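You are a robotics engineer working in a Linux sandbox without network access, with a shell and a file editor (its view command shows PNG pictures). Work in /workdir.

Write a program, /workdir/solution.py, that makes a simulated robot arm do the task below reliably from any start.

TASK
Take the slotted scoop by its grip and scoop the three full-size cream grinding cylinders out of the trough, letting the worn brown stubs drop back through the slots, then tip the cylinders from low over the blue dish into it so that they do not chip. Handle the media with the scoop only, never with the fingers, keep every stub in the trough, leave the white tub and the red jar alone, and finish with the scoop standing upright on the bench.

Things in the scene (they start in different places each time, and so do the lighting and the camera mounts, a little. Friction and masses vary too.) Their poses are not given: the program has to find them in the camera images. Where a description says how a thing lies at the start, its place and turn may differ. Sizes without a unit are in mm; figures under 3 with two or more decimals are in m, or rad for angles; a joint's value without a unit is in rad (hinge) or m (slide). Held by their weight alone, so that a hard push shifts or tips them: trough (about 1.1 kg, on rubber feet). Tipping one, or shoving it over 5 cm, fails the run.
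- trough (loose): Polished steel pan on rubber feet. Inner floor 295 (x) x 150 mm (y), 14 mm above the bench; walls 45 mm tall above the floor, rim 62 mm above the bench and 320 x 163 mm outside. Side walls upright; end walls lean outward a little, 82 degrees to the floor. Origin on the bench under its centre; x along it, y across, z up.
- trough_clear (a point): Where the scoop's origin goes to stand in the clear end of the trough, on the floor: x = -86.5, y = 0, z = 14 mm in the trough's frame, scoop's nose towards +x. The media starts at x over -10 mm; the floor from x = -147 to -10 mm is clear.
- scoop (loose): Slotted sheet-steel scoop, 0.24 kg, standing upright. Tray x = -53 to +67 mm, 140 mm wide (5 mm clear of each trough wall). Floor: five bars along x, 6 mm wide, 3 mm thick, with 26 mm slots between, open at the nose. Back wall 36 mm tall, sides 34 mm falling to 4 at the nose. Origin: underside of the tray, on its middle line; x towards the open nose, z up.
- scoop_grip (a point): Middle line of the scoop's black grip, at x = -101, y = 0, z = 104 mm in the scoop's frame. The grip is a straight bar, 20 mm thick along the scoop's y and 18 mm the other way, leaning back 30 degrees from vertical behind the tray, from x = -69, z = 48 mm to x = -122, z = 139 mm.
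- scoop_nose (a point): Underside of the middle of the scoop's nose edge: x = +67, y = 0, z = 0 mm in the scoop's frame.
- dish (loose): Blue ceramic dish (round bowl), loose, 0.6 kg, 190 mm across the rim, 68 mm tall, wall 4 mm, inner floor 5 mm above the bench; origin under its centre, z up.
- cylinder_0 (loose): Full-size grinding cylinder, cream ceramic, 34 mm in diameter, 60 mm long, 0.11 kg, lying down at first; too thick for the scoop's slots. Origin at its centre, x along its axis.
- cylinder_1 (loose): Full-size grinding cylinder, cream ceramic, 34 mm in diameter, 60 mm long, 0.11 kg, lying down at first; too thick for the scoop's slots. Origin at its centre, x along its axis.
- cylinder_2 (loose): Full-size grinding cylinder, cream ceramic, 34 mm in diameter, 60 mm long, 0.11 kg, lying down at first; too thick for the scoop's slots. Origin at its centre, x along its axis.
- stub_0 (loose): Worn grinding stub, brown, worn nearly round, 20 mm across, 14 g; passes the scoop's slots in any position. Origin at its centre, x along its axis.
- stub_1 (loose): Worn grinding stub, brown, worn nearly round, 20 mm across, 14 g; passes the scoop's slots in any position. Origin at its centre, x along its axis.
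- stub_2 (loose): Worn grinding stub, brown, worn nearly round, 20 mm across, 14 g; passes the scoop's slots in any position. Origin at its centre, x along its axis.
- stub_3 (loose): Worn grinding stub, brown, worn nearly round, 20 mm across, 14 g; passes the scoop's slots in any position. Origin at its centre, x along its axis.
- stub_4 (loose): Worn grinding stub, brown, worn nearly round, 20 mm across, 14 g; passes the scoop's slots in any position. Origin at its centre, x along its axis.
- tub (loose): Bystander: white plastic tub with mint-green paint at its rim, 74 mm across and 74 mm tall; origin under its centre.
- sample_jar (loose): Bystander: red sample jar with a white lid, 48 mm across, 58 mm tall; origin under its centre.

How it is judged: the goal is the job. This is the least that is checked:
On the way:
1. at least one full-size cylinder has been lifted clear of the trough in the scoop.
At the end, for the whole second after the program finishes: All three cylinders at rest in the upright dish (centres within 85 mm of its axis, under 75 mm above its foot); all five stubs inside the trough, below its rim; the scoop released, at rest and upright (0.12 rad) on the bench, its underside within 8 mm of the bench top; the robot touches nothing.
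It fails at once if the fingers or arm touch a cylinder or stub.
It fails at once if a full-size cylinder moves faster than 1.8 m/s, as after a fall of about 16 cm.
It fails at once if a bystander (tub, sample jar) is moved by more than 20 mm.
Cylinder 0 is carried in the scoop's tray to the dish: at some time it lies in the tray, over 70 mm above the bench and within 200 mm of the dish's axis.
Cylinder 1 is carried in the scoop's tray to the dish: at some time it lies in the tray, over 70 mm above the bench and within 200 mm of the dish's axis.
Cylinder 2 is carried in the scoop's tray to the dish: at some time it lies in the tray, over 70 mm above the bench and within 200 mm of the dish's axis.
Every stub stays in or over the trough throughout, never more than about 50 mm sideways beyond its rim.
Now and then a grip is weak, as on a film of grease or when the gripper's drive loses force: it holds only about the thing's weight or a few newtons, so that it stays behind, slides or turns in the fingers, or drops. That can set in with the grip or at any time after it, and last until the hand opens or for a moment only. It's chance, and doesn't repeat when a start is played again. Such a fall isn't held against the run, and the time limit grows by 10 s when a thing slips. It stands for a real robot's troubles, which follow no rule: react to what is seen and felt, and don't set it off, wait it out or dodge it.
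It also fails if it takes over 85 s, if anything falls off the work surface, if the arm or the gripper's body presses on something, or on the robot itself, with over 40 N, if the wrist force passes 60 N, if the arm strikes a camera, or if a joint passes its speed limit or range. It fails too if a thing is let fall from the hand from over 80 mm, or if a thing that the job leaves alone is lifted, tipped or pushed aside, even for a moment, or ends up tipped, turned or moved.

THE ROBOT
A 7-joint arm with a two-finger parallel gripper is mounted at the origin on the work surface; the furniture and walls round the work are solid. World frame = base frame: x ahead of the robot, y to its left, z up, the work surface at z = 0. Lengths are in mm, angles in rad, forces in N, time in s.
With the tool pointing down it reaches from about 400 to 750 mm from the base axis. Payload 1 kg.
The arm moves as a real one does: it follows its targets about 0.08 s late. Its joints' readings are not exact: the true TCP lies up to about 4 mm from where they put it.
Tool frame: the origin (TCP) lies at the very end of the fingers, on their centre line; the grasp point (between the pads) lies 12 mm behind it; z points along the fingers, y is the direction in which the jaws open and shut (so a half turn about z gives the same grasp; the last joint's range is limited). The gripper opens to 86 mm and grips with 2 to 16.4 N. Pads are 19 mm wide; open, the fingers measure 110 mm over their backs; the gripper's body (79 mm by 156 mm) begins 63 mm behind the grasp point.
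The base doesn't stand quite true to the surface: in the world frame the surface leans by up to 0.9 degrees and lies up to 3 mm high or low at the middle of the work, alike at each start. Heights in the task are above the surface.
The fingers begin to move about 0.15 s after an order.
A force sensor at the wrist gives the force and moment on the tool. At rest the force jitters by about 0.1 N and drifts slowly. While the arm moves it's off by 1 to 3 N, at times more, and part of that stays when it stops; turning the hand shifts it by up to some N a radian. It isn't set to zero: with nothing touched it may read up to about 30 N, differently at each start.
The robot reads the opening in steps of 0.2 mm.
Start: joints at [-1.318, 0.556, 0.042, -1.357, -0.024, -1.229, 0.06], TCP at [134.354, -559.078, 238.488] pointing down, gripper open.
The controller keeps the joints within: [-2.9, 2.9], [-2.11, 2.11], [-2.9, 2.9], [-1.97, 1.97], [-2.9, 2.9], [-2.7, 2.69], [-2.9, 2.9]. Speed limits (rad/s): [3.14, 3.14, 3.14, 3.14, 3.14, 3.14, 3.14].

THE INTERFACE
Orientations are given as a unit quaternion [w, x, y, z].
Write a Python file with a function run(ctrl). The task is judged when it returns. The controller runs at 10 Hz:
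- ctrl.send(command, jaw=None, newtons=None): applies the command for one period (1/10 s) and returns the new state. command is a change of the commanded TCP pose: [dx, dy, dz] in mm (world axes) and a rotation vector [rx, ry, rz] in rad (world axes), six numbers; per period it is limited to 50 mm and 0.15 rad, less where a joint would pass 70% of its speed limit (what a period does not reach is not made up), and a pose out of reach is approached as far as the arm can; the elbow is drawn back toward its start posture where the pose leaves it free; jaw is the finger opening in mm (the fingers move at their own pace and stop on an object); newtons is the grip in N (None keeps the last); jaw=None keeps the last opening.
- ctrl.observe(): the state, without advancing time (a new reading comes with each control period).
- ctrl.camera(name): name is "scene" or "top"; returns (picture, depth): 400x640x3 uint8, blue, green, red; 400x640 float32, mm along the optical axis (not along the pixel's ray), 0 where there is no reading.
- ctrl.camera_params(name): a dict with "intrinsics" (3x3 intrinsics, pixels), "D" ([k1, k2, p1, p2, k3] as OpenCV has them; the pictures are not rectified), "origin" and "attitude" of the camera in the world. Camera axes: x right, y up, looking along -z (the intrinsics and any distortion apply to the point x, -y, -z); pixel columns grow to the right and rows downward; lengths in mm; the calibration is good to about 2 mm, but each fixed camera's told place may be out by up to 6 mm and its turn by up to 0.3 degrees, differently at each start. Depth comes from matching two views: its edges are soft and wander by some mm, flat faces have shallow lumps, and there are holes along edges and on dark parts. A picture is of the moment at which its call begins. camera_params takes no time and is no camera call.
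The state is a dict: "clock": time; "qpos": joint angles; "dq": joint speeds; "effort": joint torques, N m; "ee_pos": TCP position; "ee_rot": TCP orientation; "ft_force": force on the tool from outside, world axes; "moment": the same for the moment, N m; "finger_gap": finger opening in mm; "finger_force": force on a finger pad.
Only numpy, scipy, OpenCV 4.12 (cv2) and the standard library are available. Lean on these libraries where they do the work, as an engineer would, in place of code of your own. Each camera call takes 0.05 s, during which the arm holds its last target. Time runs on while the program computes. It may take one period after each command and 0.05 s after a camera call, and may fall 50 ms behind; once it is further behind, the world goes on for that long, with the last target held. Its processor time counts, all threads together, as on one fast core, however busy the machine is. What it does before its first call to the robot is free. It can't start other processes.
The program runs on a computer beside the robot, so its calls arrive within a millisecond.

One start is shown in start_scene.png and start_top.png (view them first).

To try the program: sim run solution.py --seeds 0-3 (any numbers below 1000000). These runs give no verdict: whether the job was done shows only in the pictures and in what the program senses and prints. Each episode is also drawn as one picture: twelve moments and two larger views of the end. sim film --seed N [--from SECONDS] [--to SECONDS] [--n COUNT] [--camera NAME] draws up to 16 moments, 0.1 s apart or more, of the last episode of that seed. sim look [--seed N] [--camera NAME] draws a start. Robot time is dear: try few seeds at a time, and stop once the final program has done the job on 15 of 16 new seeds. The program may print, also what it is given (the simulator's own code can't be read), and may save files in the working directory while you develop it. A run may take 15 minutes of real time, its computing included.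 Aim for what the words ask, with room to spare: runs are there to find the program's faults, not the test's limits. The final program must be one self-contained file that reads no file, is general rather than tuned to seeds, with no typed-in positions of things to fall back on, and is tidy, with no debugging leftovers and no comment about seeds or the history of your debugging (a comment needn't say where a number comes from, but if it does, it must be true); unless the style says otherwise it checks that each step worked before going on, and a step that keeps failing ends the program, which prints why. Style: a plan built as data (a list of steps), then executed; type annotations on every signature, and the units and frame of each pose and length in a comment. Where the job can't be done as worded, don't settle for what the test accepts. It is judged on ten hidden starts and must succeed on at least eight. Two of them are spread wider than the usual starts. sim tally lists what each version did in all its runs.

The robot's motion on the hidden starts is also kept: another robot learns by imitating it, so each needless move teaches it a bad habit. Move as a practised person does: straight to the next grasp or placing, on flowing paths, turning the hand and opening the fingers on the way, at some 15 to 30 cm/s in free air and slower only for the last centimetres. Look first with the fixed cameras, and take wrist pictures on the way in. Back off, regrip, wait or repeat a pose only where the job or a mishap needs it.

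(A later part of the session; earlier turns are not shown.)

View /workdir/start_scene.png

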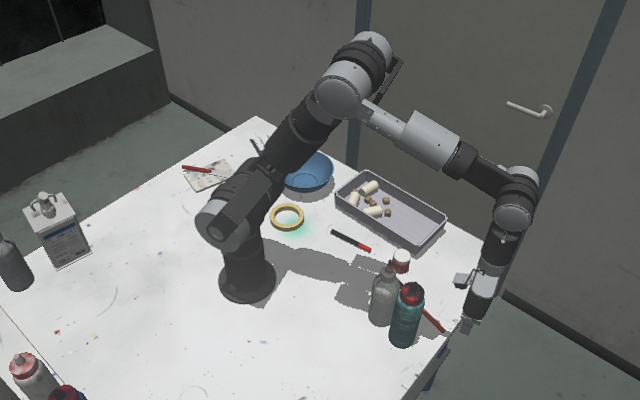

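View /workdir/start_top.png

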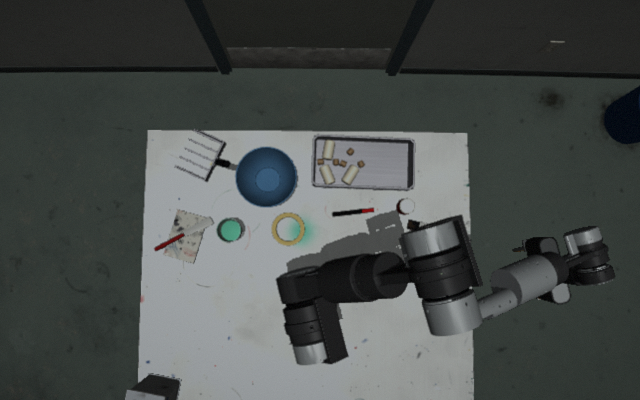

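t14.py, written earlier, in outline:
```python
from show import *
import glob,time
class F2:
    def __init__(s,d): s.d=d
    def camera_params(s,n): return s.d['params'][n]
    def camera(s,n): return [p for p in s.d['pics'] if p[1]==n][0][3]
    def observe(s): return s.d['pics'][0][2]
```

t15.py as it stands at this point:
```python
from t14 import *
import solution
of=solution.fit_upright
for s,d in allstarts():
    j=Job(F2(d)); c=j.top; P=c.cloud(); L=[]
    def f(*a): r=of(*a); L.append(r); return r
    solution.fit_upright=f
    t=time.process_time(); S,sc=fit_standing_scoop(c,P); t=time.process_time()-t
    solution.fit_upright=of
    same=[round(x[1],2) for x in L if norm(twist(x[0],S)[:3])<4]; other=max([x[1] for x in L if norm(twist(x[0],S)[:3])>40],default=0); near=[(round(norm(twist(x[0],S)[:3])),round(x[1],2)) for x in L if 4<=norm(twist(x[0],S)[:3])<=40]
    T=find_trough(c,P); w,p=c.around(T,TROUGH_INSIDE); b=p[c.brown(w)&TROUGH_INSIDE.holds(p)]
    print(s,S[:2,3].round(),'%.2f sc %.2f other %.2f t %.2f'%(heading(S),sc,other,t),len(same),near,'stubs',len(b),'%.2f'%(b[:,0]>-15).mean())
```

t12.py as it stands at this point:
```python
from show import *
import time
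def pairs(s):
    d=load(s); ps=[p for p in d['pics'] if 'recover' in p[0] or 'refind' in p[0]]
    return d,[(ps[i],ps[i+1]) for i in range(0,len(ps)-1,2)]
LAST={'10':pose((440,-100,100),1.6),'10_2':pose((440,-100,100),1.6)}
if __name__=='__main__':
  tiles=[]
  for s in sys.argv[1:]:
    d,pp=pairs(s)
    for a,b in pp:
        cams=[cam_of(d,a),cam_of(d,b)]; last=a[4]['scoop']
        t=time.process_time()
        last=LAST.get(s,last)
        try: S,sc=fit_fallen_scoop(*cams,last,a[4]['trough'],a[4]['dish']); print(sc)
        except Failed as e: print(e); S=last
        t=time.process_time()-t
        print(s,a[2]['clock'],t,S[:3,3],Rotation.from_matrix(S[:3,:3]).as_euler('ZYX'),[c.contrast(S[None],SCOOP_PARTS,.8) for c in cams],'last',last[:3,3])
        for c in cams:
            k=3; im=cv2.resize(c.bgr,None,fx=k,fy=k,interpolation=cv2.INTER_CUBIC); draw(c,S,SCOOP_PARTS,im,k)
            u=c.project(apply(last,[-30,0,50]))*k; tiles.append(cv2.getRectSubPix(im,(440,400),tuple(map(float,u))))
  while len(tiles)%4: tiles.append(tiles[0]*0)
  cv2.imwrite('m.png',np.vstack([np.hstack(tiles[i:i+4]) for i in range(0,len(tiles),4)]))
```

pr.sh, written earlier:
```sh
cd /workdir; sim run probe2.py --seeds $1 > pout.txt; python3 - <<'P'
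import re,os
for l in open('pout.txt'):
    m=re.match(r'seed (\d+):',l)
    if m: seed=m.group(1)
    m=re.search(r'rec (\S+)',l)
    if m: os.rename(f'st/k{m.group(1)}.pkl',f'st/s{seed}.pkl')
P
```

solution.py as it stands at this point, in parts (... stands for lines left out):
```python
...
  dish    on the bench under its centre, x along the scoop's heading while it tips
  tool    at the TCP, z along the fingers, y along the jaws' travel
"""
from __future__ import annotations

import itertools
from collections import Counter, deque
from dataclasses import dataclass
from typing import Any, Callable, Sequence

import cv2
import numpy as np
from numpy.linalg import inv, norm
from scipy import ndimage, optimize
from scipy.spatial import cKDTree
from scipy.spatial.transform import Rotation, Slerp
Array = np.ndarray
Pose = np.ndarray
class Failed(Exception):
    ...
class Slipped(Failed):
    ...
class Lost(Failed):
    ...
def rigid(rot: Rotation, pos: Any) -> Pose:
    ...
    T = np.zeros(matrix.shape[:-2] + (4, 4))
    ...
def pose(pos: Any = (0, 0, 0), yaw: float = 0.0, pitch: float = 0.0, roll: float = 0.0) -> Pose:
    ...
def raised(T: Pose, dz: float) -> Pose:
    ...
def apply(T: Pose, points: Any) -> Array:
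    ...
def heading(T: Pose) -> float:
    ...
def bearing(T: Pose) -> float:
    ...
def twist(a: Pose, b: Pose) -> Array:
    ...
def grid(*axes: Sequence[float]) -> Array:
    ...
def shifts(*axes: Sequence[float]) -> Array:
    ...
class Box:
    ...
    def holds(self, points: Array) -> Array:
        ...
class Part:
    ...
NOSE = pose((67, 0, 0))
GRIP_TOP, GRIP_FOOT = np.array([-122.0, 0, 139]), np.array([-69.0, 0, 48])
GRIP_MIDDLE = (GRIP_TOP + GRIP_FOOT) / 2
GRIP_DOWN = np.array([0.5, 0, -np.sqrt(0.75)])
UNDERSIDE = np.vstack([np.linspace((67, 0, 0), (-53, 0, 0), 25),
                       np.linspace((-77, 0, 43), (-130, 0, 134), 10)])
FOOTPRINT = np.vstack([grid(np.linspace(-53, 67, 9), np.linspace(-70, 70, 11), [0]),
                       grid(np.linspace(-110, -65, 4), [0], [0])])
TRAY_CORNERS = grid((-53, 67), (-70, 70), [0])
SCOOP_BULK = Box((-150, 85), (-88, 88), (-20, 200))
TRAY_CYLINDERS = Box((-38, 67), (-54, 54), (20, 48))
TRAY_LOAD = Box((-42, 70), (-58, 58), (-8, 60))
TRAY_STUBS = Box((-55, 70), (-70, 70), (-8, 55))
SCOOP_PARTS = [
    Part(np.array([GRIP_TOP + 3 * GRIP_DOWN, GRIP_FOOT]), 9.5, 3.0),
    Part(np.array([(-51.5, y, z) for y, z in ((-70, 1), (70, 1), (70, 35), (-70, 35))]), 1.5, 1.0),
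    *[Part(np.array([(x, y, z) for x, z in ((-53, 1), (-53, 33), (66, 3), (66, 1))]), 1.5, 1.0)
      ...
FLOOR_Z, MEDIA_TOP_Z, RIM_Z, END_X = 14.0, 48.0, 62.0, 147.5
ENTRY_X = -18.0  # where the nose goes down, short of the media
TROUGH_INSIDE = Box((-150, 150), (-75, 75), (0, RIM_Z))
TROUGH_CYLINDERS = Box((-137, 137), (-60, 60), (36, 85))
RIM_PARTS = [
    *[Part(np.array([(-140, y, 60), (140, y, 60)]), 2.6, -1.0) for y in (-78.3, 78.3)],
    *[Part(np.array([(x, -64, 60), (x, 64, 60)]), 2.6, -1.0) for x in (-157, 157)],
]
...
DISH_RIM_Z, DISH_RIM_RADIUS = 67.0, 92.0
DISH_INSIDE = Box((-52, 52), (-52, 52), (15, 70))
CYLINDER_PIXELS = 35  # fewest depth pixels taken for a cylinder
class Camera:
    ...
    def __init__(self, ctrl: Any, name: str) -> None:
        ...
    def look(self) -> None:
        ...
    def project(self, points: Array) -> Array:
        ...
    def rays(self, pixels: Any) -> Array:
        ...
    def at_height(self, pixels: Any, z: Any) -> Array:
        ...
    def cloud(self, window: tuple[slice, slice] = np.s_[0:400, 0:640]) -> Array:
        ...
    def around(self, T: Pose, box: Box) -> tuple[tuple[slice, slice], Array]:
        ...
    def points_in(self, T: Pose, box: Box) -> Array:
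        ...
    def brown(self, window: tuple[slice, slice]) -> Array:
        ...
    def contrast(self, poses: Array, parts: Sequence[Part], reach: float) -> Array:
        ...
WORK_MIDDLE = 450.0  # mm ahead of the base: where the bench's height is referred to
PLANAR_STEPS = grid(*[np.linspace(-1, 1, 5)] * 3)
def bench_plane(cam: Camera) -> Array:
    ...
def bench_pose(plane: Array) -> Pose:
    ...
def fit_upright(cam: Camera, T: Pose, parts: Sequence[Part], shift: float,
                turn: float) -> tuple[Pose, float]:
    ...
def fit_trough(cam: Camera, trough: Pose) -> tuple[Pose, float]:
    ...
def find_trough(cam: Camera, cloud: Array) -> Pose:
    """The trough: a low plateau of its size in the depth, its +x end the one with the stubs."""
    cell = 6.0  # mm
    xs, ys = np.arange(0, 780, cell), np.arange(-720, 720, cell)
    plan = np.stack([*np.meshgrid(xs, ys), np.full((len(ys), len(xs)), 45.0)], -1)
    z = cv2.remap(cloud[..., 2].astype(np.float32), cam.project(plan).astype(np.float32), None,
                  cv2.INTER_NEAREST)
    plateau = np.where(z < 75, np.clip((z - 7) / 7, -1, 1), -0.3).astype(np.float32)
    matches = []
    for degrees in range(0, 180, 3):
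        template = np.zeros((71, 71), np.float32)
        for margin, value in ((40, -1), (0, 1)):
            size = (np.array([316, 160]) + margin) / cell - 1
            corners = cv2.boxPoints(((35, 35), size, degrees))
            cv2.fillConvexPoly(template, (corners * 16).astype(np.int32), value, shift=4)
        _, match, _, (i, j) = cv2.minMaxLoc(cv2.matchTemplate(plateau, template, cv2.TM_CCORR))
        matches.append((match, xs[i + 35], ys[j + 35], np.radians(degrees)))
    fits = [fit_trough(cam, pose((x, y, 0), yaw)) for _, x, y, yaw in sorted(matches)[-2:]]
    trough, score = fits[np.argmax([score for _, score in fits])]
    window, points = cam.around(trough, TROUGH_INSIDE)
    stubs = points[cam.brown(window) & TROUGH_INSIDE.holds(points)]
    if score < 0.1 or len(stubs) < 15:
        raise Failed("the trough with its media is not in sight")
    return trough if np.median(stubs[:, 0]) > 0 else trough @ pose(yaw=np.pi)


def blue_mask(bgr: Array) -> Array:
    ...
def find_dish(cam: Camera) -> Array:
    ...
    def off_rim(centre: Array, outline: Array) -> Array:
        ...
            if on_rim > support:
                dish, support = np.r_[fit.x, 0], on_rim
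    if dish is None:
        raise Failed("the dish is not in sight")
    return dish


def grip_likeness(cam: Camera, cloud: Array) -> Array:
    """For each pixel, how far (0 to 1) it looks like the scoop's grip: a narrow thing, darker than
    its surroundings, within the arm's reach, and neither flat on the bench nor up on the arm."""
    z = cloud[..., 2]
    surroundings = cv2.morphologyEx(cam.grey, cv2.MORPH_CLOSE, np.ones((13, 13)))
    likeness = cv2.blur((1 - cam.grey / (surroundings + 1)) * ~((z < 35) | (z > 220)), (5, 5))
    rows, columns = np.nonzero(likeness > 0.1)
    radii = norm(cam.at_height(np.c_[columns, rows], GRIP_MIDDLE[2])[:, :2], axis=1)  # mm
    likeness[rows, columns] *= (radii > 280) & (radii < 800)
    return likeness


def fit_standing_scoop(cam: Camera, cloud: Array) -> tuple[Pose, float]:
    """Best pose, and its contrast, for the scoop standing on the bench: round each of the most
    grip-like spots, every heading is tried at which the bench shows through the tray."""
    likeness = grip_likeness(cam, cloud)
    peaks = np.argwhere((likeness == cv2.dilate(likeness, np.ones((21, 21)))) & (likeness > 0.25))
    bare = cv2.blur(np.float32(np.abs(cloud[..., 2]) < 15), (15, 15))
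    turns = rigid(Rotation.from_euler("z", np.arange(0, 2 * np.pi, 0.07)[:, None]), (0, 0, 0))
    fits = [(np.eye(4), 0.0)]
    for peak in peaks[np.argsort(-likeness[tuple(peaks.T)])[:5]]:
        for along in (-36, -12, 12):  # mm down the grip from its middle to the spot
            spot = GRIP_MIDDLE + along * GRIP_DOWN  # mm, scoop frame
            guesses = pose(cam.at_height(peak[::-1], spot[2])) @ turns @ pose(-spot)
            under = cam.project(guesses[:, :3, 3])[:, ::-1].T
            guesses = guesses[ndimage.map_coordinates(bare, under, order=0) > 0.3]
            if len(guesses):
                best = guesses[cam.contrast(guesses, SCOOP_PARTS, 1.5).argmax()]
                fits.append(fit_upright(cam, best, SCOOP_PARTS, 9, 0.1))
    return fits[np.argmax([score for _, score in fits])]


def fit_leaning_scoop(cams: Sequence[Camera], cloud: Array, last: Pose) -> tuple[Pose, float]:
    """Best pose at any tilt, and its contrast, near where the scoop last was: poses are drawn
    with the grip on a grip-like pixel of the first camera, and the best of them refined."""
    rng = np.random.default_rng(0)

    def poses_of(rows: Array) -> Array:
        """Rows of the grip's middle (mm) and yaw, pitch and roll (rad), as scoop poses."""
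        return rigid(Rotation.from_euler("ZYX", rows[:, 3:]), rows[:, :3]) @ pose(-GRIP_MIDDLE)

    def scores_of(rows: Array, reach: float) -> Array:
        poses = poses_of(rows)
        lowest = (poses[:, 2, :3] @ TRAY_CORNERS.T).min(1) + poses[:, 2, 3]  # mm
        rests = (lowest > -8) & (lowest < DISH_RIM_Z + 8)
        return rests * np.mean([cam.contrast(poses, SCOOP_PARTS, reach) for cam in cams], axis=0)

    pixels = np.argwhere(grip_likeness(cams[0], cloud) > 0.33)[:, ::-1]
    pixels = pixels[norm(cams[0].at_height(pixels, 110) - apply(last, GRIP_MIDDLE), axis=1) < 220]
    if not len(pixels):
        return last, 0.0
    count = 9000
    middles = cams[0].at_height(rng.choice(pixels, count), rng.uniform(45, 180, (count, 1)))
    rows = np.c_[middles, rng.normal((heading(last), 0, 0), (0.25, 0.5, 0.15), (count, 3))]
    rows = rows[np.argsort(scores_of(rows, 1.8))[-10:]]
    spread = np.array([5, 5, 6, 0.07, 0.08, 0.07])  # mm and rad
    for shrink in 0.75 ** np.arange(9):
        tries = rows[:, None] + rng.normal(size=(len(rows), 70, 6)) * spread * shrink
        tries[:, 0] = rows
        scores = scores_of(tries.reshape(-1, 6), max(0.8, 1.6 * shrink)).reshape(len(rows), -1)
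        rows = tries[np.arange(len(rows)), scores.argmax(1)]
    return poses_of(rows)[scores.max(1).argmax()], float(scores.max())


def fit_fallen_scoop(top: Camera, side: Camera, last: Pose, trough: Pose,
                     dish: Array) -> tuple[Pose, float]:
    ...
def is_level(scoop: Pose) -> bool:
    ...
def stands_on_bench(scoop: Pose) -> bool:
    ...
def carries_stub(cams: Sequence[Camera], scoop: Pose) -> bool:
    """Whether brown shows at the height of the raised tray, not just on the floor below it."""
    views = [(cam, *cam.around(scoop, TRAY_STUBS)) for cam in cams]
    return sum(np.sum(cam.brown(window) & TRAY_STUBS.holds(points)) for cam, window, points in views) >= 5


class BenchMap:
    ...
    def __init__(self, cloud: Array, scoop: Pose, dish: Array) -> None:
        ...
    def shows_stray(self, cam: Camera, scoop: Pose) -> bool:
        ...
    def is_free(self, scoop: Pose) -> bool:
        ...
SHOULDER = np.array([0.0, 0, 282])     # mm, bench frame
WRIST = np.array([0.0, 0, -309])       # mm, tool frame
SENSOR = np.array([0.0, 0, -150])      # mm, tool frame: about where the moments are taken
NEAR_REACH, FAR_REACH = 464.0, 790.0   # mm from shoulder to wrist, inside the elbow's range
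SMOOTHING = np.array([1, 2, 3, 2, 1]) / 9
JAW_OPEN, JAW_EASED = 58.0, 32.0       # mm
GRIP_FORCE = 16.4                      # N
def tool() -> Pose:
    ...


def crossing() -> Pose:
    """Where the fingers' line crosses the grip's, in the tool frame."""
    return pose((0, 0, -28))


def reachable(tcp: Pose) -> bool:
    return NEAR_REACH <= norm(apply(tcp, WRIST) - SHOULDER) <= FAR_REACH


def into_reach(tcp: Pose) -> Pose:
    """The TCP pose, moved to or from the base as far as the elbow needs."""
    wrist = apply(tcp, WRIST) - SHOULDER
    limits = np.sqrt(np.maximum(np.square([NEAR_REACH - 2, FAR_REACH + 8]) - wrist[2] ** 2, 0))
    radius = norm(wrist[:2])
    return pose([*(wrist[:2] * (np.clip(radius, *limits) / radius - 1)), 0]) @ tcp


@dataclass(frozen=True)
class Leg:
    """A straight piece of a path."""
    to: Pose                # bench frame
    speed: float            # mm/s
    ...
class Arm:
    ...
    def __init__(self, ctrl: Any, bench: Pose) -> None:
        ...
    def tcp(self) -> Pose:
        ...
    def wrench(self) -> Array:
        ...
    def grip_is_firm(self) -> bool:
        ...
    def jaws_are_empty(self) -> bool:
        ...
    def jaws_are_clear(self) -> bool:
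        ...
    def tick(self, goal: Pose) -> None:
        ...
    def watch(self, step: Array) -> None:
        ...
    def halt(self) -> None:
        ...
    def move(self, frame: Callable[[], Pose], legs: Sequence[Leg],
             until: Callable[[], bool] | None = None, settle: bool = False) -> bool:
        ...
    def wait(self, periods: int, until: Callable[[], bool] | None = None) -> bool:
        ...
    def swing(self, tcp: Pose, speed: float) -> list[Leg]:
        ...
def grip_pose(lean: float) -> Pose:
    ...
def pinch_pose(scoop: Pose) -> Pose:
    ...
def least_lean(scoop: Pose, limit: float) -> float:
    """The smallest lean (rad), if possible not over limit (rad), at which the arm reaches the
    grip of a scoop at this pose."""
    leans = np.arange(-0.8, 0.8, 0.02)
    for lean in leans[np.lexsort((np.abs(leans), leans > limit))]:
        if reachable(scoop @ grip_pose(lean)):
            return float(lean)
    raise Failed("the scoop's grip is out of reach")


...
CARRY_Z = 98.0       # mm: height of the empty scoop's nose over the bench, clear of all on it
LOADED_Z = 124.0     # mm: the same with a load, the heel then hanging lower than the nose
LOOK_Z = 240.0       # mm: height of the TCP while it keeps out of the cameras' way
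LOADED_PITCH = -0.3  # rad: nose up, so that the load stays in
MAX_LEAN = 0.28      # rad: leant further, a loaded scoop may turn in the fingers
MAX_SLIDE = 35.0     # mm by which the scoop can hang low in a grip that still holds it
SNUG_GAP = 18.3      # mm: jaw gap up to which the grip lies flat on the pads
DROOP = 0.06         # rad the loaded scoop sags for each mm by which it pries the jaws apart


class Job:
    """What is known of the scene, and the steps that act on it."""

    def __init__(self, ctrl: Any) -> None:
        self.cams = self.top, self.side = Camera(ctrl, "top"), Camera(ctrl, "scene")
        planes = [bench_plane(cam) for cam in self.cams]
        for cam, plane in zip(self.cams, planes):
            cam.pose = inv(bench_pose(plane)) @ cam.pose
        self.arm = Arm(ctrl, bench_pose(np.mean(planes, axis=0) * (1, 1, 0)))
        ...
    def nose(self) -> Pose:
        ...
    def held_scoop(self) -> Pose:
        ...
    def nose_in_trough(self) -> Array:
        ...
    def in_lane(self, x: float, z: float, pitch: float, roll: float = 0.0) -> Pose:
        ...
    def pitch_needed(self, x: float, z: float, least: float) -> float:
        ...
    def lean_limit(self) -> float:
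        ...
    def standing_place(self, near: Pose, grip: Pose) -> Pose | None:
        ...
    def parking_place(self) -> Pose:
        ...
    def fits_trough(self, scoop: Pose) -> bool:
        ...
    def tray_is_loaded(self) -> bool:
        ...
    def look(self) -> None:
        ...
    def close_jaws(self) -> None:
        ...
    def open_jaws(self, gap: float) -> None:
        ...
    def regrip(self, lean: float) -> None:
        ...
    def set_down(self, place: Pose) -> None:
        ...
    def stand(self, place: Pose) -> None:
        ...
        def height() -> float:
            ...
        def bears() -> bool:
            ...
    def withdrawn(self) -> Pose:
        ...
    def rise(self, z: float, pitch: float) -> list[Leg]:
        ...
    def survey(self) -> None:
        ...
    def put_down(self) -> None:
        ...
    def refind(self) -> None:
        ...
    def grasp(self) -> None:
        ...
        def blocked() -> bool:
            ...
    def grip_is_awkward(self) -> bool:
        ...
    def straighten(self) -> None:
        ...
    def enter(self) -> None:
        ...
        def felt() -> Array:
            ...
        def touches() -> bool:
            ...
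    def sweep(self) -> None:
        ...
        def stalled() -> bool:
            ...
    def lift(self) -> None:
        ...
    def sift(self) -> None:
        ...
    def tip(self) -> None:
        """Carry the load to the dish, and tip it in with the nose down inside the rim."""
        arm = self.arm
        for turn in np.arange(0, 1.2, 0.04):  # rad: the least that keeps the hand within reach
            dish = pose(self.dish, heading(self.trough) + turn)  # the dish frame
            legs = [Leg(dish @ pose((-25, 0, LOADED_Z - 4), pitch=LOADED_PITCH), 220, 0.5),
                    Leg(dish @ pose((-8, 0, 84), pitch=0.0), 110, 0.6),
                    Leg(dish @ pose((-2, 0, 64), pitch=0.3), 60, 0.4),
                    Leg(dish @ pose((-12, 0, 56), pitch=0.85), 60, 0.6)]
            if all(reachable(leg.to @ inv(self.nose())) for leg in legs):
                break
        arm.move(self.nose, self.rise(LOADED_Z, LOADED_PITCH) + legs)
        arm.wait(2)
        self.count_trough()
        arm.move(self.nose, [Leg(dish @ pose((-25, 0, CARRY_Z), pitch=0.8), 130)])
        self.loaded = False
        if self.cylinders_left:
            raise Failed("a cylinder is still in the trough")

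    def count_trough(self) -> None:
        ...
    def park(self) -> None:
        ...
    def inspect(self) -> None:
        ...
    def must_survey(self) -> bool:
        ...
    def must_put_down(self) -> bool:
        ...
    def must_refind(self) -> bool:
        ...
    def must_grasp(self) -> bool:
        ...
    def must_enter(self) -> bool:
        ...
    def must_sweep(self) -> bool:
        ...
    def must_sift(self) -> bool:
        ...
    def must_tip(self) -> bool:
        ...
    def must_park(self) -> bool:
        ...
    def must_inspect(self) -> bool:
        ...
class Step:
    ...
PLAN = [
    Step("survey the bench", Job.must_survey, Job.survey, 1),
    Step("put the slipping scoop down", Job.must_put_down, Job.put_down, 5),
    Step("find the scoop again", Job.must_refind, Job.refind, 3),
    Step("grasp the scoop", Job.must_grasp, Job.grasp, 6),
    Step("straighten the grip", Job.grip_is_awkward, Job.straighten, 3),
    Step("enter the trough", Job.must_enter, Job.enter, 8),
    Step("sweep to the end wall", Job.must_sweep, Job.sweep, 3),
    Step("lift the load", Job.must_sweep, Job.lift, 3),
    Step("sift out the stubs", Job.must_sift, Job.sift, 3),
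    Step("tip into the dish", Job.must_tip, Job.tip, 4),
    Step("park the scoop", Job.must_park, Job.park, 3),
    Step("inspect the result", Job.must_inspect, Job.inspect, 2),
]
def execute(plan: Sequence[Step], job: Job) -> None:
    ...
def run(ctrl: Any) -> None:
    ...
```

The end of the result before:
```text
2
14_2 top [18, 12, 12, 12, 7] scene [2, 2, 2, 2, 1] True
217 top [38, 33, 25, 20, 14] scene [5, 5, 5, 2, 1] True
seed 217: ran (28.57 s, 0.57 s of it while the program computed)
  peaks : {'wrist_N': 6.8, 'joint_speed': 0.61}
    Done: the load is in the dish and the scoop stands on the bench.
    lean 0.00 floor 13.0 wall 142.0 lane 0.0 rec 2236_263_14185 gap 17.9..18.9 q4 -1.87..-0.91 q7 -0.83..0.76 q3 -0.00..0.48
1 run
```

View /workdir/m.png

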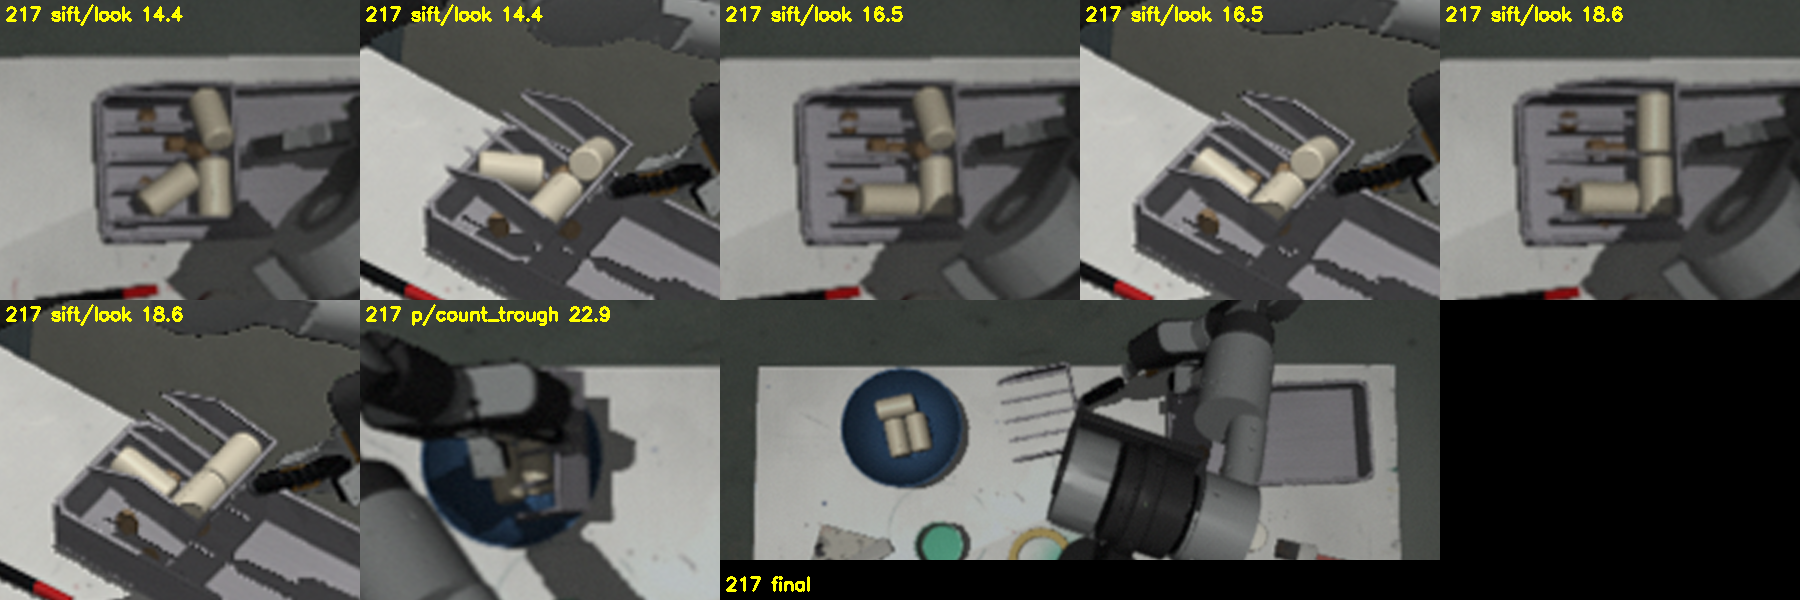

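```bash
cd /workdir && python3 - <<'E'
s=open('solution.py').read()
a='''            if rocks:
'''
s=s.replace(a,a+'''                print(f"{arm.state['clock']:.1f} s: a stub rides in the tray; rocking it out")
''')
open('solution.py','w').write(s)
E
python3 - <<'E'
from t14 import *
for x,y in((400,40),(420,90),(400,330),(430,400),(510,400)):
    o=[]
    for h in (0.7,0.9,1.1,1.57,2.1,2.4):
        try: o.append('%.2f'%least_lean(pose((x,y,0),h),.28))
        except Failed: o.append('X')
    print('scoop',x,y,o)
d=pickle.load(open('st/s200.pkl','rb')); j=Job(F2(d)); j.survey()
for x,y,h in((390,-130,1.4),(390,-130,1.75),(490,-380,1.75),(490,-380,1.4),(400,-380,1.75),(470,-400,1.6),(400,-250,1.75)):
    j.trough=pose((x,y,0),h); lim=j.lean_limit(); j.grip=grip_pose(min(0,lim))
    def sh(T): T=T@inv(j.nose()); return norm(into_reach(T)[:3,3]-T[:3,3]).round(1)
    print('trough',x,y,h,'lim %.2f'%lim,'entry pitch',[round(j.pitch_needed(-18,z,.16),2) for z in(14,62,98)],'sweep shift',[sh(j.in_lane(xx,14,j.pitch_needed(xx,14,.1))) for xx in(0,60,147)],'lift',[sh(j.in_lane(150,z,p)) for z,p in((65,-.48),(45,0),(124,-.38))])
j.trough=pose((450,-250,0),1.5)
for lean in (0,.28,-.15):
  j.grip=grip_pose(lean); o=[]
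  for x,y in((370,0),(400,-20),(380,120),(370,300),(370,480),(510,500),(510,0)):
    for turn in np.arange(0,1.2,.04):
        dish=pose((x,y,0),1.5+turn)
        if all(reachable(dish@pose(p,pitch=q)@inv(j.nose())) for p,q in(((-25,0,120),-.3),((-8,0,84),0),((-2,0,64),.3),((-12,0,56),.85))): break
    o.append((x,y,round(turn,2)))
  print('dish lean',lean,o)
E
```

```text
scoop 400 40 ['X', '0.66', '0.46', '0.06', '0.00', '0.00']
scoop 420 90 ['X', '0.68', '0.48', '0.06', '0.00', '0.00']
scoop 400 330 ['X', 'X', '0.68', '0.20', '0.00', '0.00']
scoop 430 400 ['X', '0.74', '0.48', '0.02', '0.00', '0.00']
scoop 510 400 ['-0.70', '0.32', '0.12', '0.00', '0.00', '0.00']
trough 390 -130 1.4 lim 0.28 entry pitch [0.16, 0.16, 0.16] sweep shift [np.float64(0.0), np.float64(0.0), np.float64(0.0)] lift [np.float64(0.0), np.float64(0.0), np.float64(0.0)]
trough 390 -130 1.75 lim 0.28 entry pitch [0.16, 0.16, 0.16] sweep shift [np.float64(0.0), np.float64(0.0), np.float64(0.0)] lift [np.float64(0.0), np.float64(0.0), np.float64(0.0)]
trough 490 -380 1.75 lim -0.28 entry pitch [0.24, 0.26, 0.3] sweep shift [np.float64(0.0), np.float64(0.0), np.float64(0.0)] lift [np.float64(16.1), np.float64(0.0), np.float64(0.0)]
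trough 490 -380 1.4 lim -0.04 entry pitch [0.16, 0.2, 0.24] sweep shift [np.float64(0.0), np.float64(0.0), np.float64(0.0)] lift [np.float64(0.0), np.float64(0.0), np.float64(0.0)]
trough 400 -380 1.75 lim -0.10 entry pitch [0.16, 0.18, 0.2] sweep shift [np.float64(0.0), np.float64(0.0), np.float64(0.0)] lift [np.float64(0.0), np.float64(0.0), np.float64(0.0)]
trough 470 -400 1.6 lim -0.28 entry pitch [0.16, 0.18, 0.22] sweep shift [np.float64(0.0), np.float64(0.0), np.float64(0.0)] lift [np.float64(0.0), np.float64(0.0), np.float64(0.0)]
trough 400 -250 1.75 lim 0.28 entry pitch [0.16, 0.16, 0.16] sweep shift [np.float64(0.0), np.float64(0.0), np.float64(0.0)] lift [np.float64(0.0), np.float64(0.0), np.float64(0.0)]
dish lean 0 [(370, 0, np.float64(1.16)), (400, -20, np.float64(0.0)), (380, 120, np.float64(0.24)), (370, 300, np.float64(0.32)), (370, 480, np.float64(0.28)), (510, 500, np.float64(0.0)), (510, 0, np.float64(0.0))]
dish lean 0.28 [(370, 0, np.float64(0.0)), (400, -20, np.float64(0.0)), (380, 120, np.float64(0.0)), (370, 300, np.float64(0.08)), (370, 480, np.float64(0.12)), (510, 500, np.float64(1.16)), (510, 0, np.float64(0.0))]
dish lean -0.15 [(370, 0, np.float64(1.16)), (400, -20, np.float64(1.16)), (380, 120, np.float64(1.16)), (370, 300, np.float64(0.48)), (370, 480, np.float64(0.4)), (510, 500, np.float64(0.04)), (510, 0, np.float64(0.0))]
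```

```bash
cd /workdir && python3 - <<'E'
s=open('solution.py').read()
def rep(a,b,n=1):
    global s
    assert s.count(a)==n,(s.count(a),a)
    s=s.replace(a,b)
def between(a,b,new):
    global s
    i=s.index(a); j=s.index(b,i); s=s[:i]+new+s[j:]
between('def reachable(','def into_reach(','''def overreach(tcps: Array) -> Array:
    """By how much (mm) a TCP pose, or each of a stack, lies outside the elbow's range."""
    span = norm(tcps[..., :3, :3] @ WRIST + tcps[..., :3, 3] - SHOULDER, axis=-1)  # mm
    return np.abs(span - np.clip(span, NEAR_REACH, FAR_REACH))


def reachable(tcp: Pose) -> bool:
    return bool(overreach(tcp) == 0)


''')
rep("np.arange(-0.8, 0.8, 0.02)","np.arange(-1, 1, 0.02)")
rep("    to: Pose                # bench frame\n","    to: Pose                # bench frame, unless one is named\n")
rep('''

class Job:''','''
# The nose's way into the dish, in the dish frame.
TIPPING = [Leg(pose((-25, 0, LOADED_Z - 4), pitch=LOADED_PITCH), 220, 0.5),
           Leg(pose((-8, 0, 84), pitch=0.0), 110, 0.6),
           Leg(pose((-2, 0, 64), pitch=0.3), 60, 0.4),
           Leg(pose((-12, 0, 56), pitch=0.85), 60, 0.6)]


class Job:''')
between("        for turn in np.arange(0, 1.2, 0.04):","        arm.move(self.nose, self.rise(LOADED_Z, LOADED_PITCH) + legs)",'''        # The scoop turns from the trough's heading no more than the arm's reach needs.
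        turns = np.arange(-0.4, 1.2, 0.04)  # rad
        frames = rigid(Rotation.from_euler("z", heading(self.trough) + turns[:, None]), self.dish)
        tcps = frames[:, None] @ np.array([leg.to for leg in TIPPING]) @ inv(self.nose())
        dish = frames[np.argmin(overreach(tcps).max(1) + 2 * np.abs(turns))]
        legs = [replace(leg, to=dish @ leg.to) for leg in TIPPING]
''')
rep("from dataclasses import dataclass","from dataclasses import dataclass, replace")
open('solution.py','w').write(s)
E
awk 'length>105 {print FNR": "$0}' solution.py; bash pr.sh 250-265; bash pr.sh 266-281; python3 t14.py | grep -E "^2[5-8]" | cut -c1-140
```

```text
441:     return sum(np.sum(cam.brown(window) & TRAY_STUBS.holds(points)) for cam, window, points in views) >= 5
250 T [ 429. -268.] 1.50 0.27 0.42 S [429. 368.] 1.61 0.48 D [408.  95.] lean 0.02 lim 0.28 
251 T [ 463. -229.] 1.55 0.36 0.51 S [455.  79.] 1.21 0.42 D [411. 389.] lean 0.24 lim 0.28 
252 T [ 459. -290.] 1.59 0.45 0.46 S [427.  87.] 1.29 0.40 D [432. 344.] lean 0.28 lim 0.28 
253 T [ 448. -199.] 1.62 0.24 0.36 S [438.  96.] 1.38 0.40 D [473. 387.] lean 0.16 lim 0.28 
254 T [ 472. -207.] 1.50 0.36 0.43 S [465. 349.] 1.83 0.47 D [433. 138.] lean 0.00 lim 0.28 
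255 T [ 464. -186.] 1.59 0.50 0.57 S [439.  97.] 2.01 0.47 D [388. 278.] lean 0.00 lim 0.28 
256 T [ 460. -240.] 1.56 0.24 0.39 S [461. 116.] 2.03 0.53 D [417. 318.] lean 0.00 lim 0.28 
257 T [ 457. -280.] 1.67 0.38 0.25 S [478. 339.] 1.72 0.48 D [455.  41.] lean 0.00 lim 0.28 
258 T [ 422. -295.] 1.48 0.26 0.27 S [450. 117.] 1.62 0.32 D [478. 413.] lean 0.00 lim 0.28 
259 T [ 458. -220.] 1.60 0.40 0.54 S [443. 367.] 1.73 0.48 D [425. 104.] lean 0.00 lim 0.28 
260 T [ 430. -271.] 1.63 0.29 0.46 S [441. 363.] 1.74 0.55 D [471. 110.] lean 0.00 lim 0.28 
261 T [ 435. -342.] 1.49 0.36 0.40 S [465. 363.] 1.79 0.40 D [453.   3.] lean 0.00 lim 0.24 
262 T [ 444. -330.] 1.64 0.35 0.47 S [468. 326.] 1.68 0.46 D [476. -30.] lean 0.00 lim 0.10 
263 T [ 439. -345.] 1.60 0.36 0.33 S [473.  82.] 1.50 0.45 D [425. 263.] lean 0.00 lim 0.10 
264 T [ 448. -294.] 1.46 0.30 0.47 S [476. 113.] 1.99 0.45 D [381. 271.] lean 0.00 lim 0.28 
265 T [ 455. -258.] 1.63 0.33 0.47 S [468. 331.] 1.52 0.39 D [479.  41.] lean 0.00 lim 0.28 
266 T [ 462. -231.] 1.51 0.32 0.41 S [452. 337.] 1.91 0.48 D [415. 135.] lean 0.00 lim 0.28 
267 T [ 461. -187.] 1.48 0.33 0.30 S [441. 124.] 1.23 0.33 D [395. 336.] lean 0.32 lim 0.28 
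268 T [ 460. -230.] 1.59 0.39 0.51 S [440.  80.] 1.24 0.35 D [479. 292.] lean 0.26 lim 0.28 
269 T [ 441. -284.] 1.66 0.31 0.42 S [437. 378.] 1.63 0.51 D [443.  92.] lean 0.00 lim 0.28 
270 T [ 441. -264.] 1.52 0.33 0.44 S [433.  75.] 1.38 0.47 D [388. 299.] lean 0.16 lim 0.28 
271 T [ 469. -289.] 1.51 0.43 0.32 S [437.  97.] 1.35 0.35 D [483. 381.] lean 0.20 lim 0.28 
272 T [ 444. -306.] 1.61 0.21 0.32 S [464. 104.] 2.05 0.48 D [383. 300.] lean 0.00 lim 0.28 
273 T [ 448. -229.] 1.67 0.30 0.48 S [474. 115.] 1.51 0.40 D [484. 389.] lean 0.00 lim 0.28 
274 T [ 450. -263.] 1.66 0.25 0.45 S [ 183. -252.] 1.93 0.21 D [409. 113.] lean 0.00 lim 0.28 
275 T [ 442. -243.] 1.46 0.25 0.54 S [476. 360.] 1.34 0.41 D [475.  39.] lean 0.10 lim 0.28 
276 T [ 467. -160.] 1.65 0.47 0.46 S [438. 342.] 2.02 0.52 D [430. 126.] lean 0.00 lim 0.28 
277 T [ 424. -277.] 1.46 0.22 0.48 S [459. 348.] 1.23 0.43 D [446.  84.] lean 0.28 lim 0.28 
278 T [ 445. -236.] 1.59 0.30 0.31 S [443. 375.] 2.03 0.48 D [475. 141.] lean 0.00 lim 0.28 
279 T [ 462. -291.] 1.49 0.31 0.39 S [444.  61.] 1.07 0.38 D [472. 394.] lean 0.38 lim 0.28 
280 T [ 473. -233.] 1.55 0.45 0.46 S [457. 333.] 1.18 0.33 D [415.  80.] lean 0.36 lim 0.28 
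281 T [ 448. -307.] 1.57 0.26 0.30 S [446. 360.] 1.13 0.38 D [444.  30.] lean 0.42 lim 0.28
```

```bash
cd /workdir && python3 - <<'E'
from t14 import *
import solution
d=pickle.load(open('st/s274.pkl','rb')); j=Job(F2(d)); c=j.top; P=c.cloud()
of=solution.fit_upright
def f(*a): r=of(*a); print(a[1][:2,3].round(),round(heading(a[1]),2),'->',r[0][:2,3].round(),round(heading(r[0]),2),round(r[1],2)); return r
solution.fit_upright=f; fit_standing_scoop(c,P)
L=grip_likeness(c,P); w=np.s_[120:300,130:520]
print(np.sort(L[(L==cv2.dilate(L,np.ones((21,21))))&(L>.25)])[::-1])
z=cv2.applyColorMap((L*255).astype(np.uint8),cv2.COLORMAP_TURBO)
cv2.imwrite('m.png',np.vstack([cv2.resize(x[w],None,fx=4,fy=4,interpolation=cv2.INTER_CUBIC) for x in (c.bgr,z)]))
E
```

View /workdir/m.png

```text
[-221.  375.] -1.66 -> [-218.  391.] -1.59 0.1
[-219.  394.] -1.59 -> [-218.  391.] -1.59 0.1
[-220.  413.] -1.52 -> [-222.  425.] -1.55 0.11
[ 160. -245.] 2.17 -> [ 172. -262.] 2.11 0.19
[ 186. -251.] 1.96 -> [ 187. -253.] 1.93 0.21
[ 208. -263.] 1.75 -> [ 211. -263.] 1.73 0.19
[ 398. -434.] -2.71 -> [ 381. -441.] -2.61 0.14
[ 405. -401.] -3.06 -> [ 407. -408.] -2.93 0.1
[ 490. -487.] -1.8 -> [ 495. -478.] -1.77 0.13
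[-134.  366.] -0.33 -> [-130.  375.] -0.23 0.05
[-186.  489.] 0.91 -> [-187.  481.] 1.08 0.06
[-217.  496.] 1.12 -> [-216.  495.] 1.12 0.04
[0.68 0.63 0.57 0.55 0.55 0.53 0.53 0.5  0.49 0.48 0.44 0.43 0.43 0.41 0.4  0.39 0.39 0.38 0.35 0.34 0.33 0.33 0.32 0.32 0.32 0.25]
```

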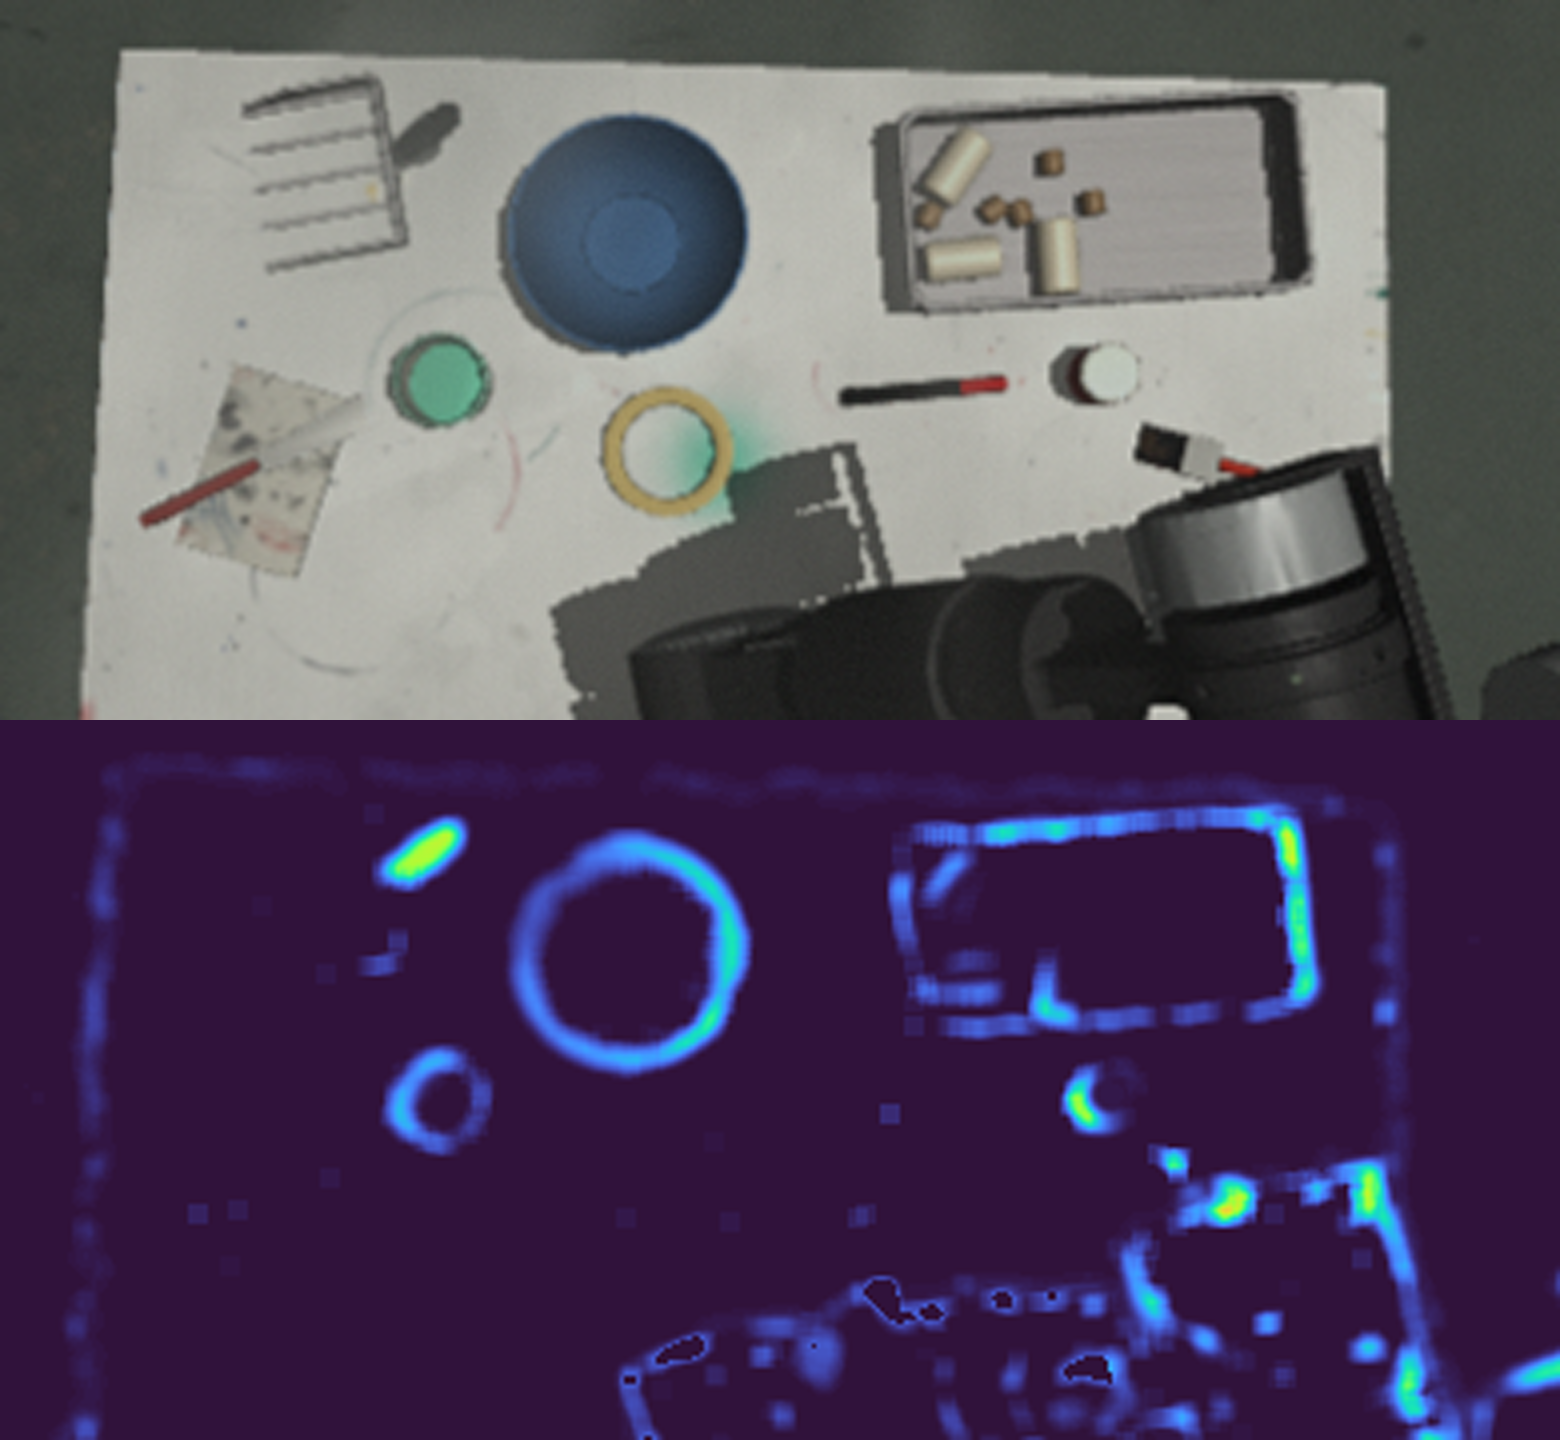

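```bash
cd /workdir && python3 - <<'E'
s=open('solution.py').read()
def rep(a,b,n=1):
    global s
    assert s.count(a)==n,(s.count(a),a)
    s=s.replace(a,b)
def between(a,b,new):
    global s
    i=s.index(a); j=s.index(b,i); s=s[:i]+new+s[j:]
between('def grip_likeness(','def fit_leaning_scoop(','''def grip_likeness(cam: Camera, cloud: Array) -> Array:
    """For each pixel, how far (0 to 1) it looks like the scoop's grip: a narrow thing, darker than
    its surroundings, that neither lies flat on the bench nor borders on the arm."""
    z = cloud[..., 2]
    surroundings = cv2.morphologyEx(cam.grey, cv2.MORPH_CLOSE, np.ones((13, 13)))
    arm = cv2.dilate(np.uint8(z > 220), np.ones((17, 17))) > 0
    return cv2.blur((1 - cam.grey / (surroundings + 1)) * ~((z < 35) | arm), (5, 5))


def fit_standing_scoop(cam: Camera, cloud: Array) -> tuple[Pose, float]:
    """Best pose, and its contrast, for the scoop standing on the bench: round each grip-like
    spot, every heading is tried at which the bench shows through the tray."""
    likeness = grip_likeness(cam, cloud)
    bare = cv2.blur(np.float32(np.abs(cloud[..., 2]) < 15), (31, 31))
    turns = rigid(Rotation.from_euler("z", np.arange(0, 2 * np.pi, 0.07)[:, None]), (0, 0, 0))
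    peaks = (likeness == cv2.dilate(likeness, np.ones((21, 21)))) & (likeness > 0.25) & (bare > 0.15)
    candidates, merits = [], []
    for row, column in np.argwhere(peaks):
        for along in (-36, -12, 12):  # mm down the grip from its middle to the spot
            spot = GRIP_MIDDLE + along * GRIP_DOWN  # mm, scoop frame
            guesses = pose(cam.at_height((column, row), spot[2])) @ turns @ pose(-spot)
            under = cam.project(apply_all(guesses, (15, 0, 0)))[:, ::-1].T
            guesses = guesses[ndimage.map_coordinates(bare, under, order=0) > 0.6]
            if len(guesses):
                scores = cam.contrast(guesses, SCOOP_PARTS, 1.5)
                candidates.append(guesses[scores.argmax()])
                merits.append(scores.max() + 0.3 * likeness[row, column])
    fits = [fit_upright(cam, candidates[i], SCOOP_PARTS, 9, 0.1) for i in np.argsort(merits)[-9:]]
    return max(fits, key=itemgetter(1), default=(np.eye(4), 0.0))


'''.replace("apply_all(guesses, (15, 0, 0))","(guesses @ pose((15, 0, 0)))[:, :3, 3]"))
rep("from typing import","from operator import itemgetter\nfrom typing import")
rep("    trough, score = fits[np.argmax([score for _, score in fits])]","    trough, score = max(fits, key=itemgetter(1))")
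rep('''    views = [(cam, *cam.around(scoop, TRAY_STUBS)) for cam in cams]
    return sum(np.sum(cam.brown(window) & TRAY_STUBS.holds(points)) for cam, window, points in views) >= 5
''','''    pixels = 0
    for cam in cams:
        window, points = cam.around(scoop, TRAY_STUBS)
        pixels += np.sum(cam.brown(window) & TRAY_STUBS.holds(points))
    return pixels >= 5
''')
open('solution.py','w').write(s)
E
cat > t15.py <<'E'
from t14 import *
import solution
of=solution.fit_upright; out=[]
for s,d in allstarts():
    j=Job(F2(d)); c=j.top; P=c.cloud(); L=[]
    def f(*a): r=of(*a); L.append(r); return r
    solution.fit_upright=f
    t=time.process_time(); S,sc=fit_standing_scoop(c,P); t=time.process_time()-t
    solution.fit_upright=of
    rank=[i for i,x in enumerate(L[::-1]) if norm(twist(x[0],S)[:3])<5]; other=max([x[1] for x in L if norm(twist(x[0],S)[:3])>40],default=0)
    out.append((sc-other,f"{s} {S[:2,3].round()} {heading(S):.2f} sc {sc:.2f} other {other:.2f} t {t:.2f} rank {rank}",rank[0],S))
for o in sorted(out,key=lambda o:o[0])[:10]: print(o[1])
print('late'); [print(o[1]) for o in out if o[2]>0]
print('odd',[o[1] for o in out if not(410<o[3][0,3]<500 and 1<heading(o[3])<2.15)],len(out))
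E
python3 t15.py; python3 t12.py 10_2 10 4 3 | cut -c1-100
```

```text
219 [463.  77.] 1.26 sc 0.29 other 0.18 t 0.38 rank [0]
258 [451. 112.] 1.62 sc 0.32 other 0.19 t 0.20 rank [0, 1, 2]
5 [432. 340.] 1.11 sc 0.34 other 0.20 t 0.28 rank [0, 1, 4]
226 [468. 321.] 1.13 sc 0.33 other 0.19 t 0.36 rank [0, 1, 2]
280 [455. 336.] 1.18 sc 0.33 other 0.18 t 0.35 rank [0, 1]
232 [442. 331.] 1.44 sc 0.35 other 0.19 t 0.35 rank [0, 1, 2]
213 [444. 371.] 1.16 sc 0.34 other 0.19 t 0.41 rank [0, 1, 2]
268 [441.  78.] 1.24 sc 0.35 other 0.19 t 0.36 rank [0, 1, 2]
233 [432. 369.] 1.45 sc 0.35 other 0.19 t 0.36 rank [0, 1, 2]
267 [442. 127.] 1.23 sc 0.33 other 0.17 t 0.33 rank [0, 1, 2]
late
207 [459. 127.] 1.35 sc 0.44 other 0.21 t 0.32 rank [1]
odd [] 93
0.3968749544914657
10_2 8.4333 1.7083195080000002 [ 438.91 -109.41   65.85] [ 1.71 -0.82 -0.03] [array([0.5]), array([0
0.3040131294729095
10_2 13.3 1.7451741289999996 [ 437.01 -102.84   65.54] [ 1.71 -0.8  -0.02] [array([0.48]), array([0.
0.3506578514308617
10 9.2917 1.509640976 [ 438.48 -113.86   62.45] [ 1.68 -0.78  0.01] [array([0.42]), array([0.28])] l
0.40963214362948186
10 21.8 1.730109790000001 [458.52 121.48   0.  ] [1.9 0.  0. ] [array([0.46]), array([0.32])] last [
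0.42696573549608124
10 49.1417 0.4151551050000002 [407.49 138.98   0.  ] [1.56 0.   0.  ] [array([0.42]), array([0.37])]
0.23438989718714856
4 12.3333 1.7623129770000006 [ 477.51 -214.91   88.65] [ 1.72 -1.05 -0.28] [array([0.32]), array([0.
0.31172302042986433
4 18.5083 1.5580875229999993 [ 400.01 -322.74   14.  ] [1.44 0.   0.  ] [array([0.33]), array([0.26]
0.5344206894761179
3 34.3167 1.821838253000001 [442.   178.97   0.  ] [1.56 0.   0.  ] [array([0.52]), array([0.31])] l
```

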